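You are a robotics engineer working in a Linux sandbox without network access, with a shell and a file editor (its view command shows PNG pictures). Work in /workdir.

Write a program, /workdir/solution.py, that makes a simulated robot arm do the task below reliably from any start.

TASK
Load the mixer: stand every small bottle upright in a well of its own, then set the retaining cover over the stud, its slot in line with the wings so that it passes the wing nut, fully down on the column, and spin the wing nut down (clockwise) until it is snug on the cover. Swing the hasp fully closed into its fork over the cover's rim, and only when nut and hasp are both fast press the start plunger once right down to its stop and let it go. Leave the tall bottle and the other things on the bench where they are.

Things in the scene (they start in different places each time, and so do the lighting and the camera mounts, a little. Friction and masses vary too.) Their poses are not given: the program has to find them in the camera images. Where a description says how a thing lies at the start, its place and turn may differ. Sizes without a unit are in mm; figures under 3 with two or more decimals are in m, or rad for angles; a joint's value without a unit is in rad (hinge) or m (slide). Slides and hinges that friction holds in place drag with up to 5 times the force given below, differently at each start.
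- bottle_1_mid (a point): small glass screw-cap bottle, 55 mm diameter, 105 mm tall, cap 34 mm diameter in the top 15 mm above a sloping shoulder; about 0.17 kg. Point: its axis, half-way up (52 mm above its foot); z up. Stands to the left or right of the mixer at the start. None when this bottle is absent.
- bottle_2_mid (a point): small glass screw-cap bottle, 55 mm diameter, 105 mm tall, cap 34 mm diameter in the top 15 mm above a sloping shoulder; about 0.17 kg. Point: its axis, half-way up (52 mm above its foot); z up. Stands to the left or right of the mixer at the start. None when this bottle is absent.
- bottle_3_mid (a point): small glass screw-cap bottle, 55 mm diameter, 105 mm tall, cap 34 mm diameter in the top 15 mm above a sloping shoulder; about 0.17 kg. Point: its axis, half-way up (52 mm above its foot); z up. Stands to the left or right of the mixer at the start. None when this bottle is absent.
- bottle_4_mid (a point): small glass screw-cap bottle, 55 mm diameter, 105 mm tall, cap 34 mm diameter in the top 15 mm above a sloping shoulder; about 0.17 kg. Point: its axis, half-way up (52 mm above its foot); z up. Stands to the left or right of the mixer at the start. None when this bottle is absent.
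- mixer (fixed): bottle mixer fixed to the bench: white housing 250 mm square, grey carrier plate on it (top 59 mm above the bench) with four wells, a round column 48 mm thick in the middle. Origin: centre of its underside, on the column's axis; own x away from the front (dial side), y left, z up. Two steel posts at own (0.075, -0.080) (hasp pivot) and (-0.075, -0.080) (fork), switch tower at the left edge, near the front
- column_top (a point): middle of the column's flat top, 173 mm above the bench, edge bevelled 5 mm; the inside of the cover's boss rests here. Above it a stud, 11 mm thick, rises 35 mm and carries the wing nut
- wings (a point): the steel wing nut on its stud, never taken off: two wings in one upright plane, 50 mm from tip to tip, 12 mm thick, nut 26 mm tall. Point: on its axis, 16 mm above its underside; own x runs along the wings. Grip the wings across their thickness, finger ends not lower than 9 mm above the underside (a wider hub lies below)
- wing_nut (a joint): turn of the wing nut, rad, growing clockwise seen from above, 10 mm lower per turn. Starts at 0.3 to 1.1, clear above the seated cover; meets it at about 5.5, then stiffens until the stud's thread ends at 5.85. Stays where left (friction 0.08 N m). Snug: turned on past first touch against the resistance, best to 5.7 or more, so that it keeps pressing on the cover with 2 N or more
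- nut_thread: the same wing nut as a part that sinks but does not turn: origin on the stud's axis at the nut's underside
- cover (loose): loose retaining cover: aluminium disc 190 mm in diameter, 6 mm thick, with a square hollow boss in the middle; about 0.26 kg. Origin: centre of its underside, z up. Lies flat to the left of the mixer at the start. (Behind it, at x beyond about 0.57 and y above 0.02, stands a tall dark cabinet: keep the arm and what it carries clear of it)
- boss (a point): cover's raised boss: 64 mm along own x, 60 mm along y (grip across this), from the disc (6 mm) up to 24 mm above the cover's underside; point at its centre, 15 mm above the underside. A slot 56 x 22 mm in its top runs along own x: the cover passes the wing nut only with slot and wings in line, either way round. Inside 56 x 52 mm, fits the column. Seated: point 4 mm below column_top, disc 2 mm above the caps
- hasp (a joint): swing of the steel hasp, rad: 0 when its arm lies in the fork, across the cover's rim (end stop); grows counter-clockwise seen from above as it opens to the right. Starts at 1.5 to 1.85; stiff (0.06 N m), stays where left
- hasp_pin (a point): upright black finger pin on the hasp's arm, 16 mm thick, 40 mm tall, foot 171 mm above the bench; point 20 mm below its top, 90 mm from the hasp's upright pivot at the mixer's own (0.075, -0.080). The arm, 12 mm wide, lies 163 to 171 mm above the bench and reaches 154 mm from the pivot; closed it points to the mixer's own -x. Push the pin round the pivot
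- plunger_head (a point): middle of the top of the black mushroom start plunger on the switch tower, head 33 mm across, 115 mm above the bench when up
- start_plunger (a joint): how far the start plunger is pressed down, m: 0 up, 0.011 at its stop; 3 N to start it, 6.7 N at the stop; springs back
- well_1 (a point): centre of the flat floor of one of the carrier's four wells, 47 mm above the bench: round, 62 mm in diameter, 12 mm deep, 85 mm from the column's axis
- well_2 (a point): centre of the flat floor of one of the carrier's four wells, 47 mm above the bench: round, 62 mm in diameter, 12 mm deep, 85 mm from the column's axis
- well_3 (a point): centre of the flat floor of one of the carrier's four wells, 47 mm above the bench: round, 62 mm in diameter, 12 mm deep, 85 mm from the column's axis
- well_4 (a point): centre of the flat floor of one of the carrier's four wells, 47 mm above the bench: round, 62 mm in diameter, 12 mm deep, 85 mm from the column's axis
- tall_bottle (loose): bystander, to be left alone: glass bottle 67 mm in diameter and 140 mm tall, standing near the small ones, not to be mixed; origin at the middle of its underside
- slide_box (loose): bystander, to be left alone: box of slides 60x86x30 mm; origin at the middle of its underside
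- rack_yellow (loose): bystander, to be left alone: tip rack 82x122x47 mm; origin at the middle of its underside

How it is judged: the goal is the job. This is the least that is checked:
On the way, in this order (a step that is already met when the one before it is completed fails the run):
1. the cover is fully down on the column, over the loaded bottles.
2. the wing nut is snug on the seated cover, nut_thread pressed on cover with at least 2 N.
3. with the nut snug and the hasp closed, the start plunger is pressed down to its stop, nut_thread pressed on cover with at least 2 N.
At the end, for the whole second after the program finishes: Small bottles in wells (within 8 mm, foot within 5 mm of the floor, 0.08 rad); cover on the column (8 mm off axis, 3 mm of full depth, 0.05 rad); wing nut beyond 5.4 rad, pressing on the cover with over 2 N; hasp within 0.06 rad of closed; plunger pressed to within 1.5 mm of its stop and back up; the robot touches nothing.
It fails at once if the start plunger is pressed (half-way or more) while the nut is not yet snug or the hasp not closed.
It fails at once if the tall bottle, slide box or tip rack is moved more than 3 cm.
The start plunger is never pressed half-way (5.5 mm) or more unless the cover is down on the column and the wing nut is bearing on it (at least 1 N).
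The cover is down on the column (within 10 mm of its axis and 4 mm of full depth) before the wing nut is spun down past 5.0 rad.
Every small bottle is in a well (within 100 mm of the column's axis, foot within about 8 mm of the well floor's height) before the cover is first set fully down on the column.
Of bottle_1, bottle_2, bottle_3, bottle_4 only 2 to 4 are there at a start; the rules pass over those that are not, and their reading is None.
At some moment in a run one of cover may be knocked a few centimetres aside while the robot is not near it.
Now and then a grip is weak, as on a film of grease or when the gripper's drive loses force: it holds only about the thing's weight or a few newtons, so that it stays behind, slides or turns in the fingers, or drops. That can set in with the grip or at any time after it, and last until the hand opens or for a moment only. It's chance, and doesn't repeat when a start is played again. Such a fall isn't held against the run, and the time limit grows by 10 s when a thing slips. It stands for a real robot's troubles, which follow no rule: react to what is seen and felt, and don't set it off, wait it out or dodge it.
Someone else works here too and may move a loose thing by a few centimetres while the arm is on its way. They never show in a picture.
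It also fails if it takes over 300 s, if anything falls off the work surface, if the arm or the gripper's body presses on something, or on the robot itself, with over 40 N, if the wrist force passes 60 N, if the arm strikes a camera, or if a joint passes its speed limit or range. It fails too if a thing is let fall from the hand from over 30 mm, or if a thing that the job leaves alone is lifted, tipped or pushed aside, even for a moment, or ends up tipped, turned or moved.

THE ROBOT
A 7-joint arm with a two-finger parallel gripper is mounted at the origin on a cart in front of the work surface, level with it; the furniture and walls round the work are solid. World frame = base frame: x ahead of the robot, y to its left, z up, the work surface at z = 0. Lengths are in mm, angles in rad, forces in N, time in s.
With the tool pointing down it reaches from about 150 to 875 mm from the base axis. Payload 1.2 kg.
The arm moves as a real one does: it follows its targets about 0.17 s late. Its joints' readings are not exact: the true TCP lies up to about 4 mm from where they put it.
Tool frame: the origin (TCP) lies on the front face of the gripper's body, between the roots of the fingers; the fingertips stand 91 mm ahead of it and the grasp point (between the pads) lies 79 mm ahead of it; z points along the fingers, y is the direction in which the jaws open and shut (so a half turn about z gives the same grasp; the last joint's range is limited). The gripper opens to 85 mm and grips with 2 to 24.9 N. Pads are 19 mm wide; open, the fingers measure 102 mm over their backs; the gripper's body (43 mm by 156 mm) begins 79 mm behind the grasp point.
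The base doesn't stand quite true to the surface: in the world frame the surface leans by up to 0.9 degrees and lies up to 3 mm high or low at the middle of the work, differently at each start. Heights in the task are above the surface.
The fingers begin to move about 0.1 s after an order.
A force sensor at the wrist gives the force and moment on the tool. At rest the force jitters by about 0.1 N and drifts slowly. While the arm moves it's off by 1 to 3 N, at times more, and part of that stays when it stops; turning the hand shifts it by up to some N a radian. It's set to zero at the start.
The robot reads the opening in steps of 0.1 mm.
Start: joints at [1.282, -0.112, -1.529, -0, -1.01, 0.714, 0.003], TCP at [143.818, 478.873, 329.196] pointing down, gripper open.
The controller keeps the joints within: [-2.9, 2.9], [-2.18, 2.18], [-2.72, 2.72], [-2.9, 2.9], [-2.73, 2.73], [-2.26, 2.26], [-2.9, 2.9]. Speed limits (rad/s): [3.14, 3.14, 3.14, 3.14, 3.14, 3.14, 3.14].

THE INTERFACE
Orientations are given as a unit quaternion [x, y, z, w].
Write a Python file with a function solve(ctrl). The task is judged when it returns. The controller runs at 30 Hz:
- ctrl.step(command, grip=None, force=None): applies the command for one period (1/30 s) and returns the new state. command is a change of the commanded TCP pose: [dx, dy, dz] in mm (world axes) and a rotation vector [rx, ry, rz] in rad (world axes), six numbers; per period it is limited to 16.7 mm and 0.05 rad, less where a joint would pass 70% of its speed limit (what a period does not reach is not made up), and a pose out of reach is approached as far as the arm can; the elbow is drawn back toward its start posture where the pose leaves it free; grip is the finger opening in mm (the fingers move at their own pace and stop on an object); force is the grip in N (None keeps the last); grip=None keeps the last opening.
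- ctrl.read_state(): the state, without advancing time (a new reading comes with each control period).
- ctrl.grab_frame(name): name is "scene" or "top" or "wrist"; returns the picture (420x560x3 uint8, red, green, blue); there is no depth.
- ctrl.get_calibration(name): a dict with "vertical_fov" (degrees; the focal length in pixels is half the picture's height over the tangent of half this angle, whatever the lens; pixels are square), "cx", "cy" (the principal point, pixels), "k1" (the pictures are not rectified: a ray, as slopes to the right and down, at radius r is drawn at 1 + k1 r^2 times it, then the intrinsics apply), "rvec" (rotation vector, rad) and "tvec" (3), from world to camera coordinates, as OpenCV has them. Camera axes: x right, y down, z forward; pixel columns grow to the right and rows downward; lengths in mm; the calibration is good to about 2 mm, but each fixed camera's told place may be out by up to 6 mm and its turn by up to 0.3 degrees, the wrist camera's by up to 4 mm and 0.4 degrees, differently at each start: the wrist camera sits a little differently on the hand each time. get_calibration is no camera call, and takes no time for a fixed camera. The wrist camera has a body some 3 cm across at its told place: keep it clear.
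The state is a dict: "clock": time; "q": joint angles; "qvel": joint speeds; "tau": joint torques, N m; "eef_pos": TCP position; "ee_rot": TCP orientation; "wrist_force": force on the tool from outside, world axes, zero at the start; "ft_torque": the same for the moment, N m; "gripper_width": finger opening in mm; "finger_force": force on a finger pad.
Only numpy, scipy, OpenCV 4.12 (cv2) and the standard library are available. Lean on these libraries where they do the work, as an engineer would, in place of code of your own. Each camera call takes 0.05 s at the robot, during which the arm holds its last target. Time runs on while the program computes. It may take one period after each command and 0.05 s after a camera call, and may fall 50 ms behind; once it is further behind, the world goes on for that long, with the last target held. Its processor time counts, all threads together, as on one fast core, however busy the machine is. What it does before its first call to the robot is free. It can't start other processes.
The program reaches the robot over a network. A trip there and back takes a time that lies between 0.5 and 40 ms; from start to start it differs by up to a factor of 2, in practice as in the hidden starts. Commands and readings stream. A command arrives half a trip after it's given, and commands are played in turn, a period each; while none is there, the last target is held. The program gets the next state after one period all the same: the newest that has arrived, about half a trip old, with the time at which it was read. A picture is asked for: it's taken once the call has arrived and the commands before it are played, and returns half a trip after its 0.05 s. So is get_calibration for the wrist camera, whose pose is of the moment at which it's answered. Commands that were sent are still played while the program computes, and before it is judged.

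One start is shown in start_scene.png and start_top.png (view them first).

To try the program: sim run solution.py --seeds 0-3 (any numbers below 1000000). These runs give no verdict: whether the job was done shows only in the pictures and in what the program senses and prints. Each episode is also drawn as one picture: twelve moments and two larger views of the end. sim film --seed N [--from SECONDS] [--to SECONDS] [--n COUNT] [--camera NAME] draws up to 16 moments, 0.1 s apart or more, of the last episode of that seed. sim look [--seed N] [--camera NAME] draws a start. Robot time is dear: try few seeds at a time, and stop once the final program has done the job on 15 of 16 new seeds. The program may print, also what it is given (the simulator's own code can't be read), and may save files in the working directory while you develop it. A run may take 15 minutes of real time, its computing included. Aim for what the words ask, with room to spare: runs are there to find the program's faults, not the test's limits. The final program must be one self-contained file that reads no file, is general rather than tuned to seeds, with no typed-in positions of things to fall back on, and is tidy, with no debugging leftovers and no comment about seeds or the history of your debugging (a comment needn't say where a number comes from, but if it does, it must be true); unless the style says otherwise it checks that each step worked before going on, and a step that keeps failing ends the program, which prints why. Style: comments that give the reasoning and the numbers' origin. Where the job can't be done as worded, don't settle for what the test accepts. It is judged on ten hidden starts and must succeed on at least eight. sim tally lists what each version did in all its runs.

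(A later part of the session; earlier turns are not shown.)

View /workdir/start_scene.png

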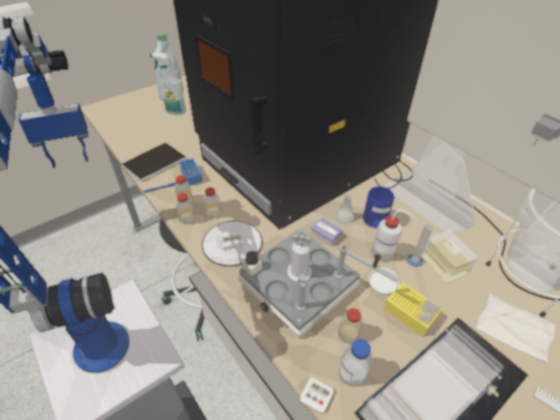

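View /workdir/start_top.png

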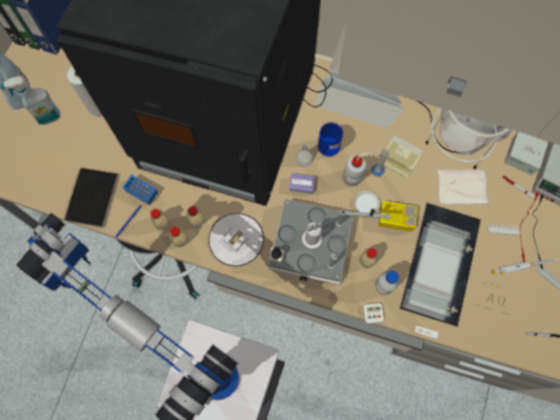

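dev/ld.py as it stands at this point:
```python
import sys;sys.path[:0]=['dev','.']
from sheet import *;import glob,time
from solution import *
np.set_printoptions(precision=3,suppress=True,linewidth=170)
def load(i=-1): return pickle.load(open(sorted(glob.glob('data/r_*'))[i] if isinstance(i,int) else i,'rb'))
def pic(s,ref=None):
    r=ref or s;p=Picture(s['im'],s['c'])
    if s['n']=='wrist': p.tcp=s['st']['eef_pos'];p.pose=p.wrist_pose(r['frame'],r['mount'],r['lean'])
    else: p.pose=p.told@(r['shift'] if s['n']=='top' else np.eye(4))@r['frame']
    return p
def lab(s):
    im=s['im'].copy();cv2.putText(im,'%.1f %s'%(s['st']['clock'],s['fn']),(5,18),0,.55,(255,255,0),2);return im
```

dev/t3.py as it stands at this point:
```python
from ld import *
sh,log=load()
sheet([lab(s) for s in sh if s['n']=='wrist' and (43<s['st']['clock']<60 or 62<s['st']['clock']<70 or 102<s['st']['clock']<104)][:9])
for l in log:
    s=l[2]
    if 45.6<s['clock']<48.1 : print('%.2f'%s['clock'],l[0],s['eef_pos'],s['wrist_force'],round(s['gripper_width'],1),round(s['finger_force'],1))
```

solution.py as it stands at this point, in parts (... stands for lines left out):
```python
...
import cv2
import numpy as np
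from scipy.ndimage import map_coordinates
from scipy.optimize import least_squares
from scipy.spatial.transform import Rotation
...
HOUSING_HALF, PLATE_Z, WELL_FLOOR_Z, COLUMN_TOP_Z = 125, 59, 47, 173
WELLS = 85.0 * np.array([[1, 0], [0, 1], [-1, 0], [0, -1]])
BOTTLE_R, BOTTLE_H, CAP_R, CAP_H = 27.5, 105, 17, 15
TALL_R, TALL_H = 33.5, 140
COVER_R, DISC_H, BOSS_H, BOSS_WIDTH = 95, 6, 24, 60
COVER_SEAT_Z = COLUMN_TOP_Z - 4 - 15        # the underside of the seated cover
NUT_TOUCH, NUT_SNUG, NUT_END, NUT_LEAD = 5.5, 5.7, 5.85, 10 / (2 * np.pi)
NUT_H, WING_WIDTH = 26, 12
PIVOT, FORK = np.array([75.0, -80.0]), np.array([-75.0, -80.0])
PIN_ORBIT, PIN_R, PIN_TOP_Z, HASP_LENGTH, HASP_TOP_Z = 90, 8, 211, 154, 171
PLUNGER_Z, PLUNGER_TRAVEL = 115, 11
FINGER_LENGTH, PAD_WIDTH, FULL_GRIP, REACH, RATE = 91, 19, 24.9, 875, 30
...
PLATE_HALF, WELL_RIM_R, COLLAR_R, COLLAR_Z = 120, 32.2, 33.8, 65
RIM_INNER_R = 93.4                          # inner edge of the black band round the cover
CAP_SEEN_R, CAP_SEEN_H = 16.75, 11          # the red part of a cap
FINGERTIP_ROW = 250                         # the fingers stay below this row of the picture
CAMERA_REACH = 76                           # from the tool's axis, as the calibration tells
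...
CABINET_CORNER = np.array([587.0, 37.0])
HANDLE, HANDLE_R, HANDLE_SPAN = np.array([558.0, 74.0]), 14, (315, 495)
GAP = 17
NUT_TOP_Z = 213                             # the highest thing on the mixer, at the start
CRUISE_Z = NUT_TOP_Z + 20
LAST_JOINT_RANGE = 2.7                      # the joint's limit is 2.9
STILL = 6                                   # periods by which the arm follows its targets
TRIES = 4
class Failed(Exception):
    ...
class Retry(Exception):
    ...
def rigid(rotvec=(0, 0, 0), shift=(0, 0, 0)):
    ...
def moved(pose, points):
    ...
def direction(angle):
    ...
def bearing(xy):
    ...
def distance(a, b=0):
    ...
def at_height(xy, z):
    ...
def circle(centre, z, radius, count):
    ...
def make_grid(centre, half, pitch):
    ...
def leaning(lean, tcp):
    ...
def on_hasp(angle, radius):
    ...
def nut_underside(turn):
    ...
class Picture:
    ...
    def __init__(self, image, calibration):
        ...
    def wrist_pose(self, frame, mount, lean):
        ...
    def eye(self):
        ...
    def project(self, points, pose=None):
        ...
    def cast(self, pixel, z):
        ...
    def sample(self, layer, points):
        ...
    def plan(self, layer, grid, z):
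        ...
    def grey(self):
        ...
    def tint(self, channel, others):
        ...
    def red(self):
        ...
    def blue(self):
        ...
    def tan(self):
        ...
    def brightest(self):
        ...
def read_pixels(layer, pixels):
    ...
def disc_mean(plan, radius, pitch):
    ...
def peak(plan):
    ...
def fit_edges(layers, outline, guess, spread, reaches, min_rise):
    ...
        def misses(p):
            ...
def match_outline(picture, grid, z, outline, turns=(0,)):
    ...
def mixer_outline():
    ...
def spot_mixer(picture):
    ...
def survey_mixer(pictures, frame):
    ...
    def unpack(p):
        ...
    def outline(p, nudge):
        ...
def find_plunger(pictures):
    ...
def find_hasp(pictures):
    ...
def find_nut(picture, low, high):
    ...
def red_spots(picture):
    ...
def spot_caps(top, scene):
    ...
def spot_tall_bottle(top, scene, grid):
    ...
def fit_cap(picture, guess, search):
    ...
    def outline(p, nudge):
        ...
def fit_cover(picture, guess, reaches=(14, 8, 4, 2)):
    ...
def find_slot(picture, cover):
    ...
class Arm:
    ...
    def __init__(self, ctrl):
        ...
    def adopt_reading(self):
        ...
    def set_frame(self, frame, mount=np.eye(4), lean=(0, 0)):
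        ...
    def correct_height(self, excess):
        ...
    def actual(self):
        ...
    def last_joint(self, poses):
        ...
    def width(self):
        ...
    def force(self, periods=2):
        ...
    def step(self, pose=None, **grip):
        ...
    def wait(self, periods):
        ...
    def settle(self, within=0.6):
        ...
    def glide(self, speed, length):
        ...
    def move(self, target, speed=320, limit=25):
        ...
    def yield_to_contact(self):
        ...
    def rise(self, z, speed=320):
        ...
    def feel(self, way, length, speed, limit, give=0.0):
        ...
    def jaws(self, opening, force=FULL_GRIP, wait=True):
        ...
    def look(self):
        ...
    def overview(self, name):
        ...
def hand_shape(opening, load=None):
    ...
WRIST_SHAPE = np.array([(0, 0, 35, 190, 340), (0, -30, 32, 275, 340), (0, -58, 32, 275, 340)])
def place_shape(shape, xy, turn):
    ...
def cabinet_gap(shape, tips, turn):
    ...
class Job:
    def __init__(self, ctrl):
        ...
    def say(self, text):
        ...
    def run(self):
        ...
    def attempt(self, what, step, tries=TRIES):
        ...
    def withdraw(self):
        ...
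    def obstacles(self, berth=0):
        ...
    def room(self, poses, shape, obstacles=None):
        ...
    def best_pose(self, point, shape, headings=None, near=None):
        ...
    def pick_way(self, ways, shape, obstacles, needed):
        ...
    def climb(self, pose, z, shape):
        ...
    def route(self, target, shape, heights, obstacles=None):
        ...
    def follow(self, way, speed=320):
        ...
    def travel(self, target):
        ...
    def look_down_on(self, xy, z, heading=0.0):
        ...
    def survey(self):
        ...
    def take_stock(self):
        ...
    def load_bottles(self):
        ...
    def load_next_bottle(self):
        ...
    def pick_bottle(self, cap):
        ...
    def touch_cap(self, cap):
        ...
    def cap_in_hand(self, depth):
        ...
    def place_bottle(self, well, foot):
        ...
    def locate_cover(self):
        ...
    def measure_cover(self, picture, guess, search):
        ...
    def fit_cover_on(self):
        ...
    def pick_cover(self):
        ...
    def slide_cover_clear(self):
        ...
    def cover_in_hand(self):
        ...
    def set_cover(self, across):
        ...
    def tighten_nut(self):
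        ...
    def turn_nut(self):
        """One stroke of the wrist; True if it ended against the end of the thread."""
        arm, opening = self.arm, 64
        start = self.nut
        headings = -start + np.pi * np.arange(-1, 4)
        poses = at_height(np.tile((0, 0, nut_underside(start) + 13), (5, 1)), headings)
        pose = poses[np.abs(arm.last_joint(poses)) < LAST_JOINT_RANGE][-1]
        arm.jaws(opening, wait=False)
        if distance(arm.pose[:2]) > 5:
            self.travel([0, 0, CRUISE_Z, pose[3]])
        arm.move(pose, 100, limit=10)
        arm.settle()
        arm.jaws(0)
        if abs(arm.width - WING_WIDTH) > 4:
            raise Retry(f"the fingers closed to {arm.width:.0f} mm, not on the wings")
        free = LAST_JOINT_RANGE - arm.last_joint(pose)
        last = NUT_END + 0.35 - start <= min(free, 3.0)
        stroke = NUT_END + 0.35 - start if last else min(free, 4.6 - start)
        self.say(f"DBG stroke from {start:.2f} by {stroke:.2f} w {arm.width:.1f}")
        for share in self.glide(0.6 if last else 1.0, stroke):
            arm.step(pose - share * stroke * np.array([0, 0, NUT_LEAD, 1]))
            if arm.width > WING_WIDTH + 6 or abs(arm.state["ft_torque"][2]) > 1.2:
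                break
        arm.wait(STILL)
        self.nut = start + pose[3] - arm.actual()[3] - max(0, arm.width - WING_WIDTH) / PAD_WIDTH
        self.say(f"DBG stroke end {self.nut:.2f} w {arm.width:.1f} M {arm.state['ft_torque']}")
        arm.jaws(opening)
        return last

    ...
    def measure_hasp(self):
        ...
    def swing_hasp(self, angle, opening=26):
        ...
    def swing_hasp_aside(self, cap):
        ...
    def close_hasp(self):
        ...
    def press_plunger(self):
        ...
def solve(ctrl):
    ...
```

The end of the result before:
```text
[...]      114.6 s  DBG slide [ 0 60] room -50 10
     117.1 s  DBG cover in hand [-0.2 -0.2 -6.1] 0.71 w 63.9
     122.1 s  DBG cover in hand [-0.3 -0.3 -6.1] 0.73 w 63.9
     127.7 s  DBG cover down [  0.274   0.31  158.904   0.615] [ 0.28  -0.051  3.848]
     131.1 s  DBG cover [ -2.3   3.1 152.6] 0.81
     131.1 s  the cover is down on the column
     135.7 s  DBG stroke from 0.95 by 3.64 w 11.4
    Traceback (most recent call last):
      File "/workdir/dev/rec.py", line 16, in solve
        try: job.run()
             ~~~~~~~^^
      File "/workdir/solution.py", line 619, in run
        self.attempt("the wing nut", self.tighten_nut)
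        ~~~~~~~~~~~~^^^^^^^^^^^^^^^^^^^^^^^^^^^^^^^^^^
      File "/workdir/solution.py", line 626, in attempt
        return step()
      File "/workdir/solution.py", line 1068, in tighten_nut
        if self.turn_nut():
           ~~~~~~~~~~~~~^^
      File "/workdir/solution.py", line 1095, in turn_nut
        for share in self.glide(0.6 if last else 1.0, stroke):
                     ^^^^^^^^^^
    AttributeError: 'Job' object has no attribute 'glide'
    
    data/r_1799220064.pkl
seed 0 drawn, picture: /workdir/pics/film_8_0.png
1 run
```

```bash
cd /workdir; sed -i 's/in self.glide(0.6 if last/in arm.glide(0.6 if last/' solution.py; wc -l solution.py; grep -n "def " solution.py | awk '{print $3}' | cut -d'(' -f1 | sort | uniq -d; cat > dev/t3.py <<'E'
from ld import *
sh,log=load()
sheet([lab(s) for s in sh if s['n']=='wrist' and (s['st']['clock']>110)][:6])
for l in log[::2]:
    s=l[2]
    if 82.6<s['clock']<84.3 or 126.5<s['clock']<129.5: print('%.2f'%s['clock'],l[0],s['eef_pos'],s['wrist_force'],round(s['gripper_width'],1),round(s['finger_force'],1))
E
python3 dev/t3.py
```

View /workdir/pics/z.png

```text
1183 solution.py

__init__
guess,
outline
82.67 [-195.632  536.501   93.665    2.5  ] [391.329 405.795 192.787] [-2.23  -0.734  0.457] 55.9 0.0
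82.73 [-195.632  536.501   93.665    2.5  ] [391.323 405.795 192.765] [-2.313 -0.795  0.456] 55.9 0.0
82.80 [-195.632  536.501   93.665    2.5  ] [391.324 405.789 192.739] [-2.237 -0.964  0.298] 55.5 0.0
82.87 [-195.632  536.501   93.665    2.5  ] [391.313 405.783 192.711] [-2.11  -0.816  0.506] 49.8 0.0
82.93 [-195.632  536.501   93.665    2.5  ] [391.314 405.78  192.686] [-2.27  -0.827  0.304] 41.9 0.0
83.00 [-195.632  536.501   93.665    2.5  ] [391.309 405.775 192.663] [-2.189 -0.763  0.398] 33.4 0.0
83.07 [-195.632  536.501   93.665    2.5  ] [391.307 405.777 192.649] [-2.244 -0.83   0.384] 32.2 24.9
83.13 [-195.632  536.501   93.665    2.5  ] [391.309 405.78  192.653] [-2.118 -0.8    0.49 ] 32.2 24.9
83.20 [-195.632  536.501   93.665    2.5  ] [391.308 405.78  192.652] [-2.156 -0.872  0.499] 32.2 24.9
83.27 [-195.632  536.501   93.665    2.5  ] [391.187 405.73  192.782] [-1.821 -0.455  1.786] 32.2 24.9
83.33 [-195.632  536.501   93.665    2.5  ] [391.186 405.731 192.783] [-1.822 -0.63   1.82 ] 32.2 24.9
83.47 [-195.632  536.501   93.682    2.5  ] [391.184 405.73  192.785] [-2.005 -0.603  1.796] 32.2 24.9
83.54 [-195.632  536.501   93.987    2.5  ] [391.186 405.728 192.787] [-1.932 -0.503  1.814] 32.2 24.9
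83.61 [-195.632  536.501   95.172    2.5  ] [391.187 405.729 192.786] [-1.912 -0.558  1.734] 32.2 24.9
83.67 [-195.632  536.501   97.676    2.5  ] [391.186 405.73  192.782] [-1.927 -0.481  1.786] 32.2 24.9
83.74 [-195.632  536.501  101.165    2.5  ] [391.172 405.716 192.784] [-1.9   -0.416  2.211] 32.2 24.9
83.81 [-195.632  536.501  104.654    2.5  ] [391.103 405.663 192.822] [-1.578 -0.452  0.956] 32.2 24.9
83.88 [-195.632  536.501  107.157    2.5  ] [390.214 404.825 193.806] [-2.432 -0.622 -0.268] 32.1 24.9
83.94 [-195.632  536.501  108.342    2.5  ] [389.962 404.389 196.452] [-2.109 -0.035 -0.776] 31.6 24.9
84.01 [-195.632  536.501  108.648    2.5  ] [390.261 404.833 200.047] [-1.858 -1.102 -0.532] 30.9 24.9
84.08 [-195.632  536.501  108.665    2.5  ] [391.512 405.822 205.75 ] [-1.328  0.07   2.061] 18.8 0.0
84.14 [-195.632  536.501  108.665    2.5  ] [391.496 406.109 206.391] [-2.456  0.169 -0.585] 5.1 0.0
84.21 [-195.632  536.501  108.665    2.5  ] [390.074 404.433 206.203] [-2.214 -1.293 -0.629] 2.2 0.0
84.28 [-195.632  536.501  108.665    2.5  ] [390.891 405.427 206.398] [-2.412 -0.039  0.084] 7.9 0.0
126.53 [  0.277   0.196 172.233   0.616] [ 524.231 -149.953  270.772] [ 1.387 -0.736 -2.369] 63.9 25.3
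126.59 [  0.277   0.196 171.167   0.616] [ 524.237 -149.951  269.707] [ 1.166 -0.562 -2.191] 63.9 25.3
126.66 [  0.277   0.196 170.1     0.616] [ 524.243 -149.943  268.644] [ 1.192 -0.23  -1.981] 63.9 25.3
126.72 [  0.277   0.196 169.033   0.616] [ 524.248 -149.928  267.573] [ 1.289 -0.771 -2.047] 63.9 25.3
126.79 [  0.277   0.196 167.967   0.616] [ 524.253 -149.93   266.51 ] [ 1.382 -0.587 -2.68 ] 63.9 25.3
126.86 [  0.277   0.196 166.9     0.616] [ 524.261 -149.92   265.437] [ 1.58  -0.211 -2.287] 63.9 25.3
126.92 [  0.277   0.196 165.833   0.616] [ 524.266 -149.912  264.377] [ 0.614 -0.306 -2.263] 63.9 25.3
126.99 [  0.277   0.196 164.767   0.616] [ 524.268 -149.909  263.306] [ 1.371 -0.497 -2.303] 63.9 25.3
127.06 [  0.277   0.196 163.7     0.616] [ 524.279 -149.898  262.244] [ 1.546 -0.762 -2.157] 63.9 25.3
127.12 [  0.277   0.196 162.633   0.616] [ 524.282 -149.889  261.174] [ 1.388 -0.572 -1.974] 63.9 25.3
127.19 [  0.277   0.196 161.567   0.616] [ 524.293 -149.881  260.107] [ 1.641 -0.626 -2.577] 63.9 25.3
127.26 [  0.277   0.196 160.5     0.616] [ 524.292 -149.875  259.037] [ 1.657 -1.089 -2.633] 63.9 25.3
127.33 [  0.277   0.196 159.433   0.616] [ 524.301 -149.871  257.976] [ 1.157 -0.649 -2.23 ] 63.9 25.3
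127.39 [  0.277   0.196 158.367   0.616] [ 524.307 -149.86   256.911] [ 1.267 -1.182 -2.183] 63.9 25.3
127.46 [  0.277   0.196 157.3     0.616] [ 524.31  -149.857  255.841] [ 1.043 -1.142 -2.473] 63.9 25.3
127.53 [  0.277   0.196 156.233   0.616] [ 524.316 -149.848  254.77 ] [ 1.578 -0.842 -2.125] 63.9 25.3
127.59 [  0.277   0.196 155.167   0.616] [ 524.376 -149.876  254.561] [ 0.706 -0.452  1.857] 63.9 25.7
127.66 [  0.277   0.196 154.1     0.616] [ 524.408 -149.892  254.536] [0.093 0.023 4.695] 63.9 26.2
127.72 [  0.276   0.242 156.022   0.616] [ 524.692 -149.982  254.514] [-0.791 -0.382  7.626] 63.9 26.7
127.79 [  0.274   0.287 157.943   0.615] [ 524.864 -150.042  254.522] [-0.264 -0.233  7.898] 63.9 26.7
127.86 [  0.274   0.31  158.904   0.615] [ 524.865 -150.038  254.516] [-0.12  -0.15   7.701] 63.9 26.7
127.92 [  0.274   0.31  158.904   0.615] [ 524.867 -150.04   254.525] [ 0.036 -0.206  7.435] 63.9 26.6
127.99 [  0.274   0.31  158.904   0.615] [ 524.88  -150.043  254.533] [ 0.48  -0.28   6.878] 63.9 26.5
128.06 [  0.274   0.31  161.5     0.615] [ 524.881 -150.047  254.532] [ 0.617 -0.397  6.77 ] 63.9 26.5
128.12 [  0.274   0.31  161.5     0.615] [ 524.883 -150.046  254.53 ] [ 0.729 -0.318  6.49 ] 63.9 26.5
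128.19 [  0.274   0.31  161.5     0.615] [ 525.424 -150.788  254.555] [ 1.227 -2.176  5.825] 66.6 2.8
128.26 [  0.274   0.31  161.5     0.615] [ 526.37  -153.259  254.69 ] [ 2.588 -2.449  4.075] 73.8 2.2
128.32 [  0.274   0.31  161.5     0.615] [ 525.188 -154.437  254.62 ] [ 2.144 -2.028  4.406] 79.8 2.3
128.39 [  0.274   0.31  161.5     0.615] [ 525.174 -153.952  254.62 ] [ 2.393 -2.32   5.729] 81.4 2.7
128.46 [  0.274   0.31  161.5     0.615] [ 525.219 -154.142  254.642] [ 3.32  -2.152  4.604] 81.9 2.2
128.53 [  0.274   0.31  161.5     0.615] [ 525.238 -154.028  254.651] [ 2.89  -3.532  4.008] 81.9 1.9
128.59 [  0.274   0.31  161.843   0.615] [ 524.858 -153.139  254.622] [ 3.729 -3.35   2.747] 81.9 1.2
128.66 [  0.274   0.31  164.105   0.615] [ 524.3   -151.902  254.534] [ 2.795 -1.679  6.457] 82.0 3.4
128.72 [  0.274   0.31  170.393   0.615] [ 523.773 -150.741  254.585] [ 3.24  -3.082  0.908] 82.0 0.0
128.79 [  0.274   0.31  181.895   0.615] [ 522.352 -148.218  255.086] [ 0.876 -2.089 -0.445] 82.0 0.0
128.86 [  0.274   0.31  197.25    0.615] [ 521.094 -145.29   258.358] [-0.027 -0.821 -1.19 ] 82.0 0.0
128.93 [  0.274   0.31  212.605   0.615] [ 523.113 -143.69   267.024] [ 2.068 -1.376 -0.093] 82.0 0.0
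128.99 [  0.274   0.31  224.107   0.615] [ 524.882 -145.215  280.576] [ 1.506 -2.452  1.488] 82.0 0.0
129.06 [  0.274   0.31  230.395   0.615] [ 524.868 -146.546  295.067] [1.693 1.257 2.397] 82.0 0.0
129.12 [  0.274   0.31  232.657   0.615] [ 525.089 -147.38   307.469] [2.067 0.333 0.64 ] 82.0 0.0
129.19 [  0.274   0.31  233.      0.615] [ 525.056 -147.724  316.385] [ 1.071 -1.198  2.557] 82.0 0.0
129.26 [  0.103   0.309 233.      0.614] [ 524.926 -147.652  321.467] [ 2.399 -0.866  1.49 ] 82.0 0.0
129.32 [ -1.023   0.305 233.      0.605] [ 524.774 -147.205  323.721] [ 1.78  -0.311  0.066] 82.0 0.0
129.39 [ -4.153   0.292 233.      0.579] [ 524.446 -146.886  324.543] [ 1.625  0.085 -0.095] 82.0 0.0
129.46 [ -9.909   0.269 233.      0.533] [ 523.293 -147.857  325.642] [ 1.548 -0.126  0.231] 82.0 0.0
```

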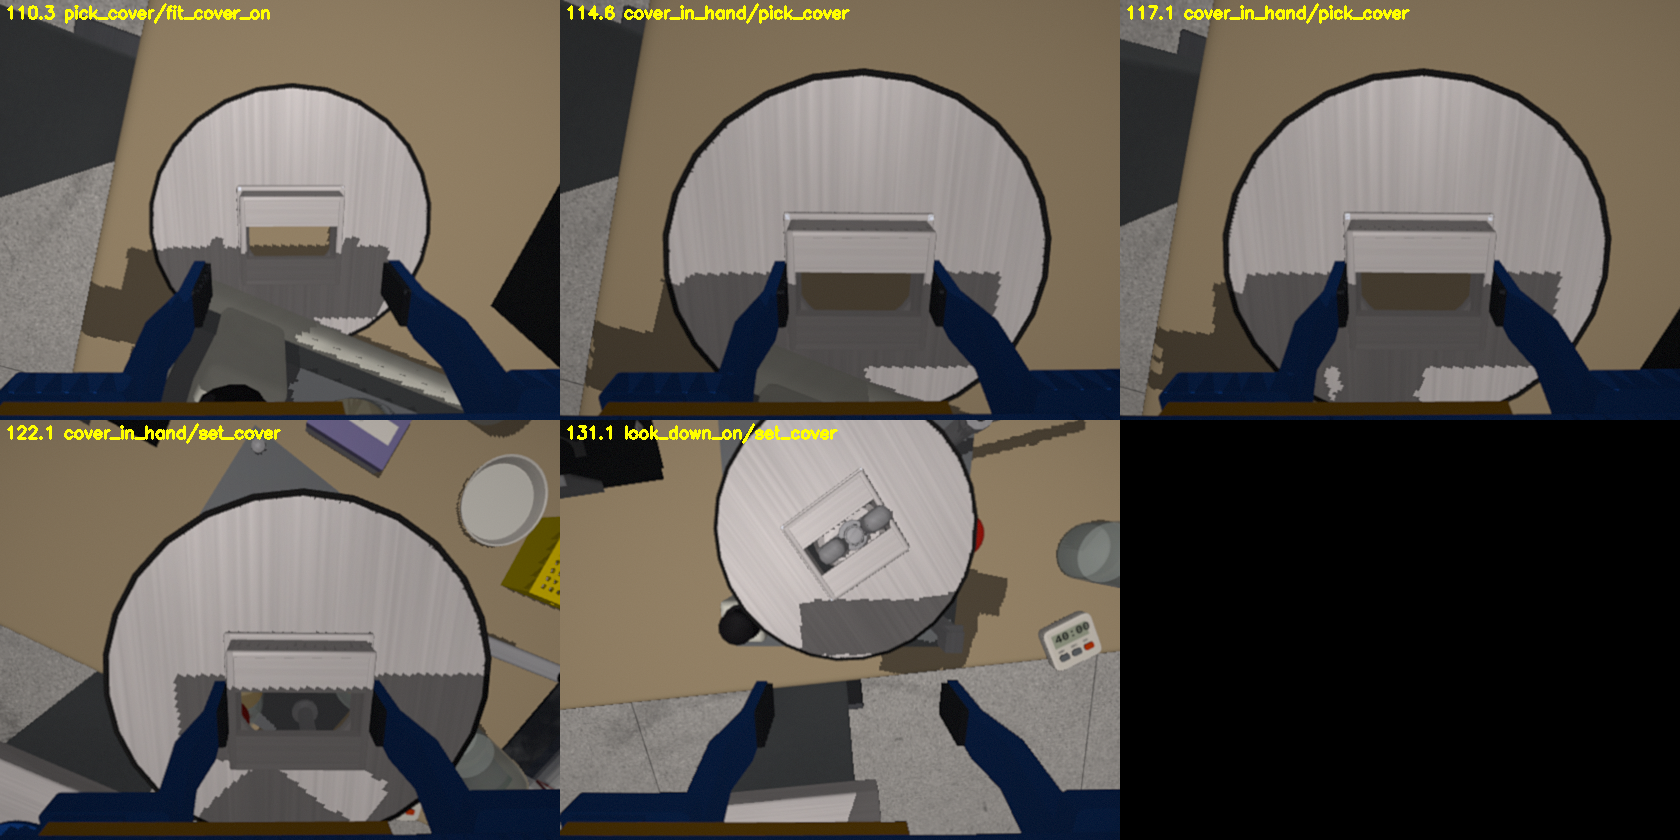

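```bash
cd /workdir; cat > dev/t6.py <<'E'
from ld import *
for f in sorted(glob.glob('data/r_*'))[int(sys.argv[1]):]:
    sh,log=load(f);print(f)
    for i,l in enumerate(log):
        if l[1].get('grip')==0 and i+70<len(log) and 28<log[i+15][2]['gripper_width']<36:
            f0=l[2]['wrist_force'][2]
            print('%.1f'%l[2]['clock'],' '.join('%.1f/%.0f/%.1f'%(m[2]['gripper_width'],m[2]['finger_force'],m[2]['wrist_force'][2]-f0) for m in log[i+9:i+70:5]))
E
python3 dev/t6.py -3; sim tally; grep -c . solution.py; sed -n 600,640p solution.py
```

```text
data/r_1799219271.pkl
23.5 33.4/1/0.0 32.7/25/-0.1 32.7/25/-0.1 32.7/25/-0.5 32.7/25/-1.4 32.7/25/-0.9 32.7/25/-2.0 32.7/25/-2.0 32.7/25/-2.0 32.7/25/-2.0 32.7/25/-2.9 32.7/25/-1.7 32.7/25/-0.9
60.4 33.4/1/0.1 32.4/25/-0.4 32.4/25/-0.2 32.4/25/-1.5 32.4/25/-0.9 32.4/25/-1.7 32.4/25/-2.1 32.4/25/-1.7 32.4/25/-1.7 32.4/25/-1.6 32.4/25/-1.6 32.4/25/-3.2 32.4/25/-0.5
93.8 33.4/1/0.0 32.5/25/0.2 32.5/25/0.1 32.5/25/-0.6 32.5/25/-2.8 32.5/25/-1.2 32.5/25/-1.7 32.5/25/-1.9 32.5/25/-1.9 32.5/25/-1.8 32.5/25/-2.0 32.5/25/-3.8 32.5/25/-1.8
data/r_1799219812.pkl
26.5 33.4/1/-0.1 32.7/25/-0.1 32.7/25/-0.1 32.7/25/-1.6 32.7/25/-0.9 32.7/25/-0.9 32.7/25/-1.6 32.7/25/-1.7 32.7/25/-1.4 32.7/25/-1.7 32.7/25/-2.6 32.7/25/-1.9 32.7/25/-0.2
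46.3 33.4/1/-0.0 32.5/21/0.1 32.8/14/0.1 32.8/14/-0.3 32.2/25/-1.9 32.2/25/-1.2 32.2/25/-2.3 32.2/25/-1.9 32.2/25/-1.6 32.2/25/-1.7 32.2/25/-1.7 32.2/25/-1.8 32.2/25/-2.7
66.4 33.4/1/0.2 32.1/25/0.0 32.1/25/-0.1 32.1/25/-1.1 32.1/25/-2.1 32.1/25/-2.2 32.1/25/-2.0 32.1/25/-1.6 32.1/25/-1.7 32.1/25/-2.0 32.1/25/-2.6 32.1/25/-3.1 32.1/25/-2.6
87.3 33.4/0/-0.2 32.4/25/-0.2 32.4/25/-0.1 32.4/25/-1.0 32.4/25/-2.5 32.4/25/-1.5 32.4/25/-1.9 32.4/25/-1.6 32.4/25/-1.9 32.4/25/-1.8 32.4/25/-2.3 32.4/25/-1.5 32.4/25/-2.3
data/r_1799220064.pkl
26.5 33.4/1/0.0 32.7/25/0.0 32.7/25/-0.1 32.7/25/0.0 32.7/25/-1.7 32.7/25/-0.5 32.7/25/-1.7 32.7/25/-1.3 32.7/25/-1.9 32.7/25/-1.3 32.7/25/-1.6 32.7/25/-2.5 32.7/25/-0.0
44.3 33.4/1/0.1 32.5/25/-0.0 32.5/25/0.1 32.5/25/-0.1 32.5/25/-2.9 32.5/25/-1.9 32.5/25/-1.1 32.5/25/-1.7 32.5/25/-1.9 32.5/25/-1.7 32.5/25/-1.6 32.5/25/-1.5 32.5/25/-1.0
64.3 33.4/1/0.2 32.4/25/0.0 32.4/25/0.1 32.4/25/0.1 32.4/25/-2.2 32.4/25/-1.1 32.4/25/-1.8 32.4/25/-1.8 32.4/25/-2.4 32.4/25/-2.1 32.4/25/-2.5 32.4/25/-1.9 32.4/25/-1.5
82.7 33.4/0/0.0 32.2/25/0.0 32.2/25/1.4 32.2/25/1.4 32.2/25/1.8 31.9/25/-1.0 18.8/0/1.7 4.6/0/-0.2 24.3/0/-0.3 45.9/0/-0.5 55.6/0/-0.4 55.9/0/-0.4 55.9/0/-0.7
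90.2 33.4/0/-0.0 32.1/25/-0.1 32.1/25/-0.1 32.1/25/-0.1 32.1/25/-2.0 32.1/25/-1.0 32.1/25/-1.8 32.1/25/-1.7 32.1/25/-2.2 32.1/25/-2.1 32.1/25/-2.1 32.1/25/-2.3 32.1/25/-2.8
version 1, dev/p0.py: 2 runs, on seeds 0-1; peak wrist force 0 N, highest fall 0 mm, largest shift of a thing to be left alone 0 mm
version 2, dev/p1.py: 1 runs, on seeds 0; peak wrist force 1 N, highest fall 0 mm, largest shift of a thing to be left alone 0 mm
version 3, dev/p2.py: 1 runs, on seeds 0; peak wrist force 9 N, highest fall 0 mm, largest shift of a thing to be left alone 0 mm
version 4, dev/rec.py: 2 runs, on seeds 0; peak wrist force 42 N, highest fall 846 mm, largest shift of a thing to be left alone 0 mm
version 5, dev/rec.py: 2 runs, on seeds 0; peak wrist force 13 N, highest fall 0 mm, largest shift of a thing to be left alone 0 mm
The program as it stands hasn't run.
1007

# ---------------------------------------------------------------- the job

class Job:
    def __init__(self, ctrl):
        self.arm = Arm(ctrl)
        self.waiting = []       # tops of the caps of the bottles still to be loaded
        self.loaded = []        # numbers of the wells that hold a bottle
        self.tall = self.hasp = self.plunger = self.nut = None
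        self.taken_from = None  # where the thing in the hand was gripped, and the loaded shape
        self.height_known = False

    def say(self, text):
        print(f"{self.arm.state['clock']:6.1f} s  {text}")

    def run(self):
        self.survey()
        self.load_bottles()
        self.attempt("the cover", self.fit_cover_on)
        self.attempt("the wing nut", self.tighten_nut)
        self.attempt("the hasp", self.close_hasp)
        self.press_plunger()

    def attempt(self, what, step, tries=TRIES):
        for _ in range(tries):
            try:
                return step()
            except Retry as trouble:
                reason = trouble
                self.say(f"{what}: {reason}")
                self.withdraw()
        raise Failed(f"{what} failed {tries} times; last: {reason}")

    def withdraw(self):
        """Get the hand empty and clear. A thing still held is put back where it was taken."""
        arm = self.arm
        if arm.holding:
            pose, shape = self.taken_from
            try:
                self.follow(self.route(pose + (0, 0, 20, 0), shape, [CRUISE_Z - shape[-1, 3]]), 200)
                arm.settle()
```

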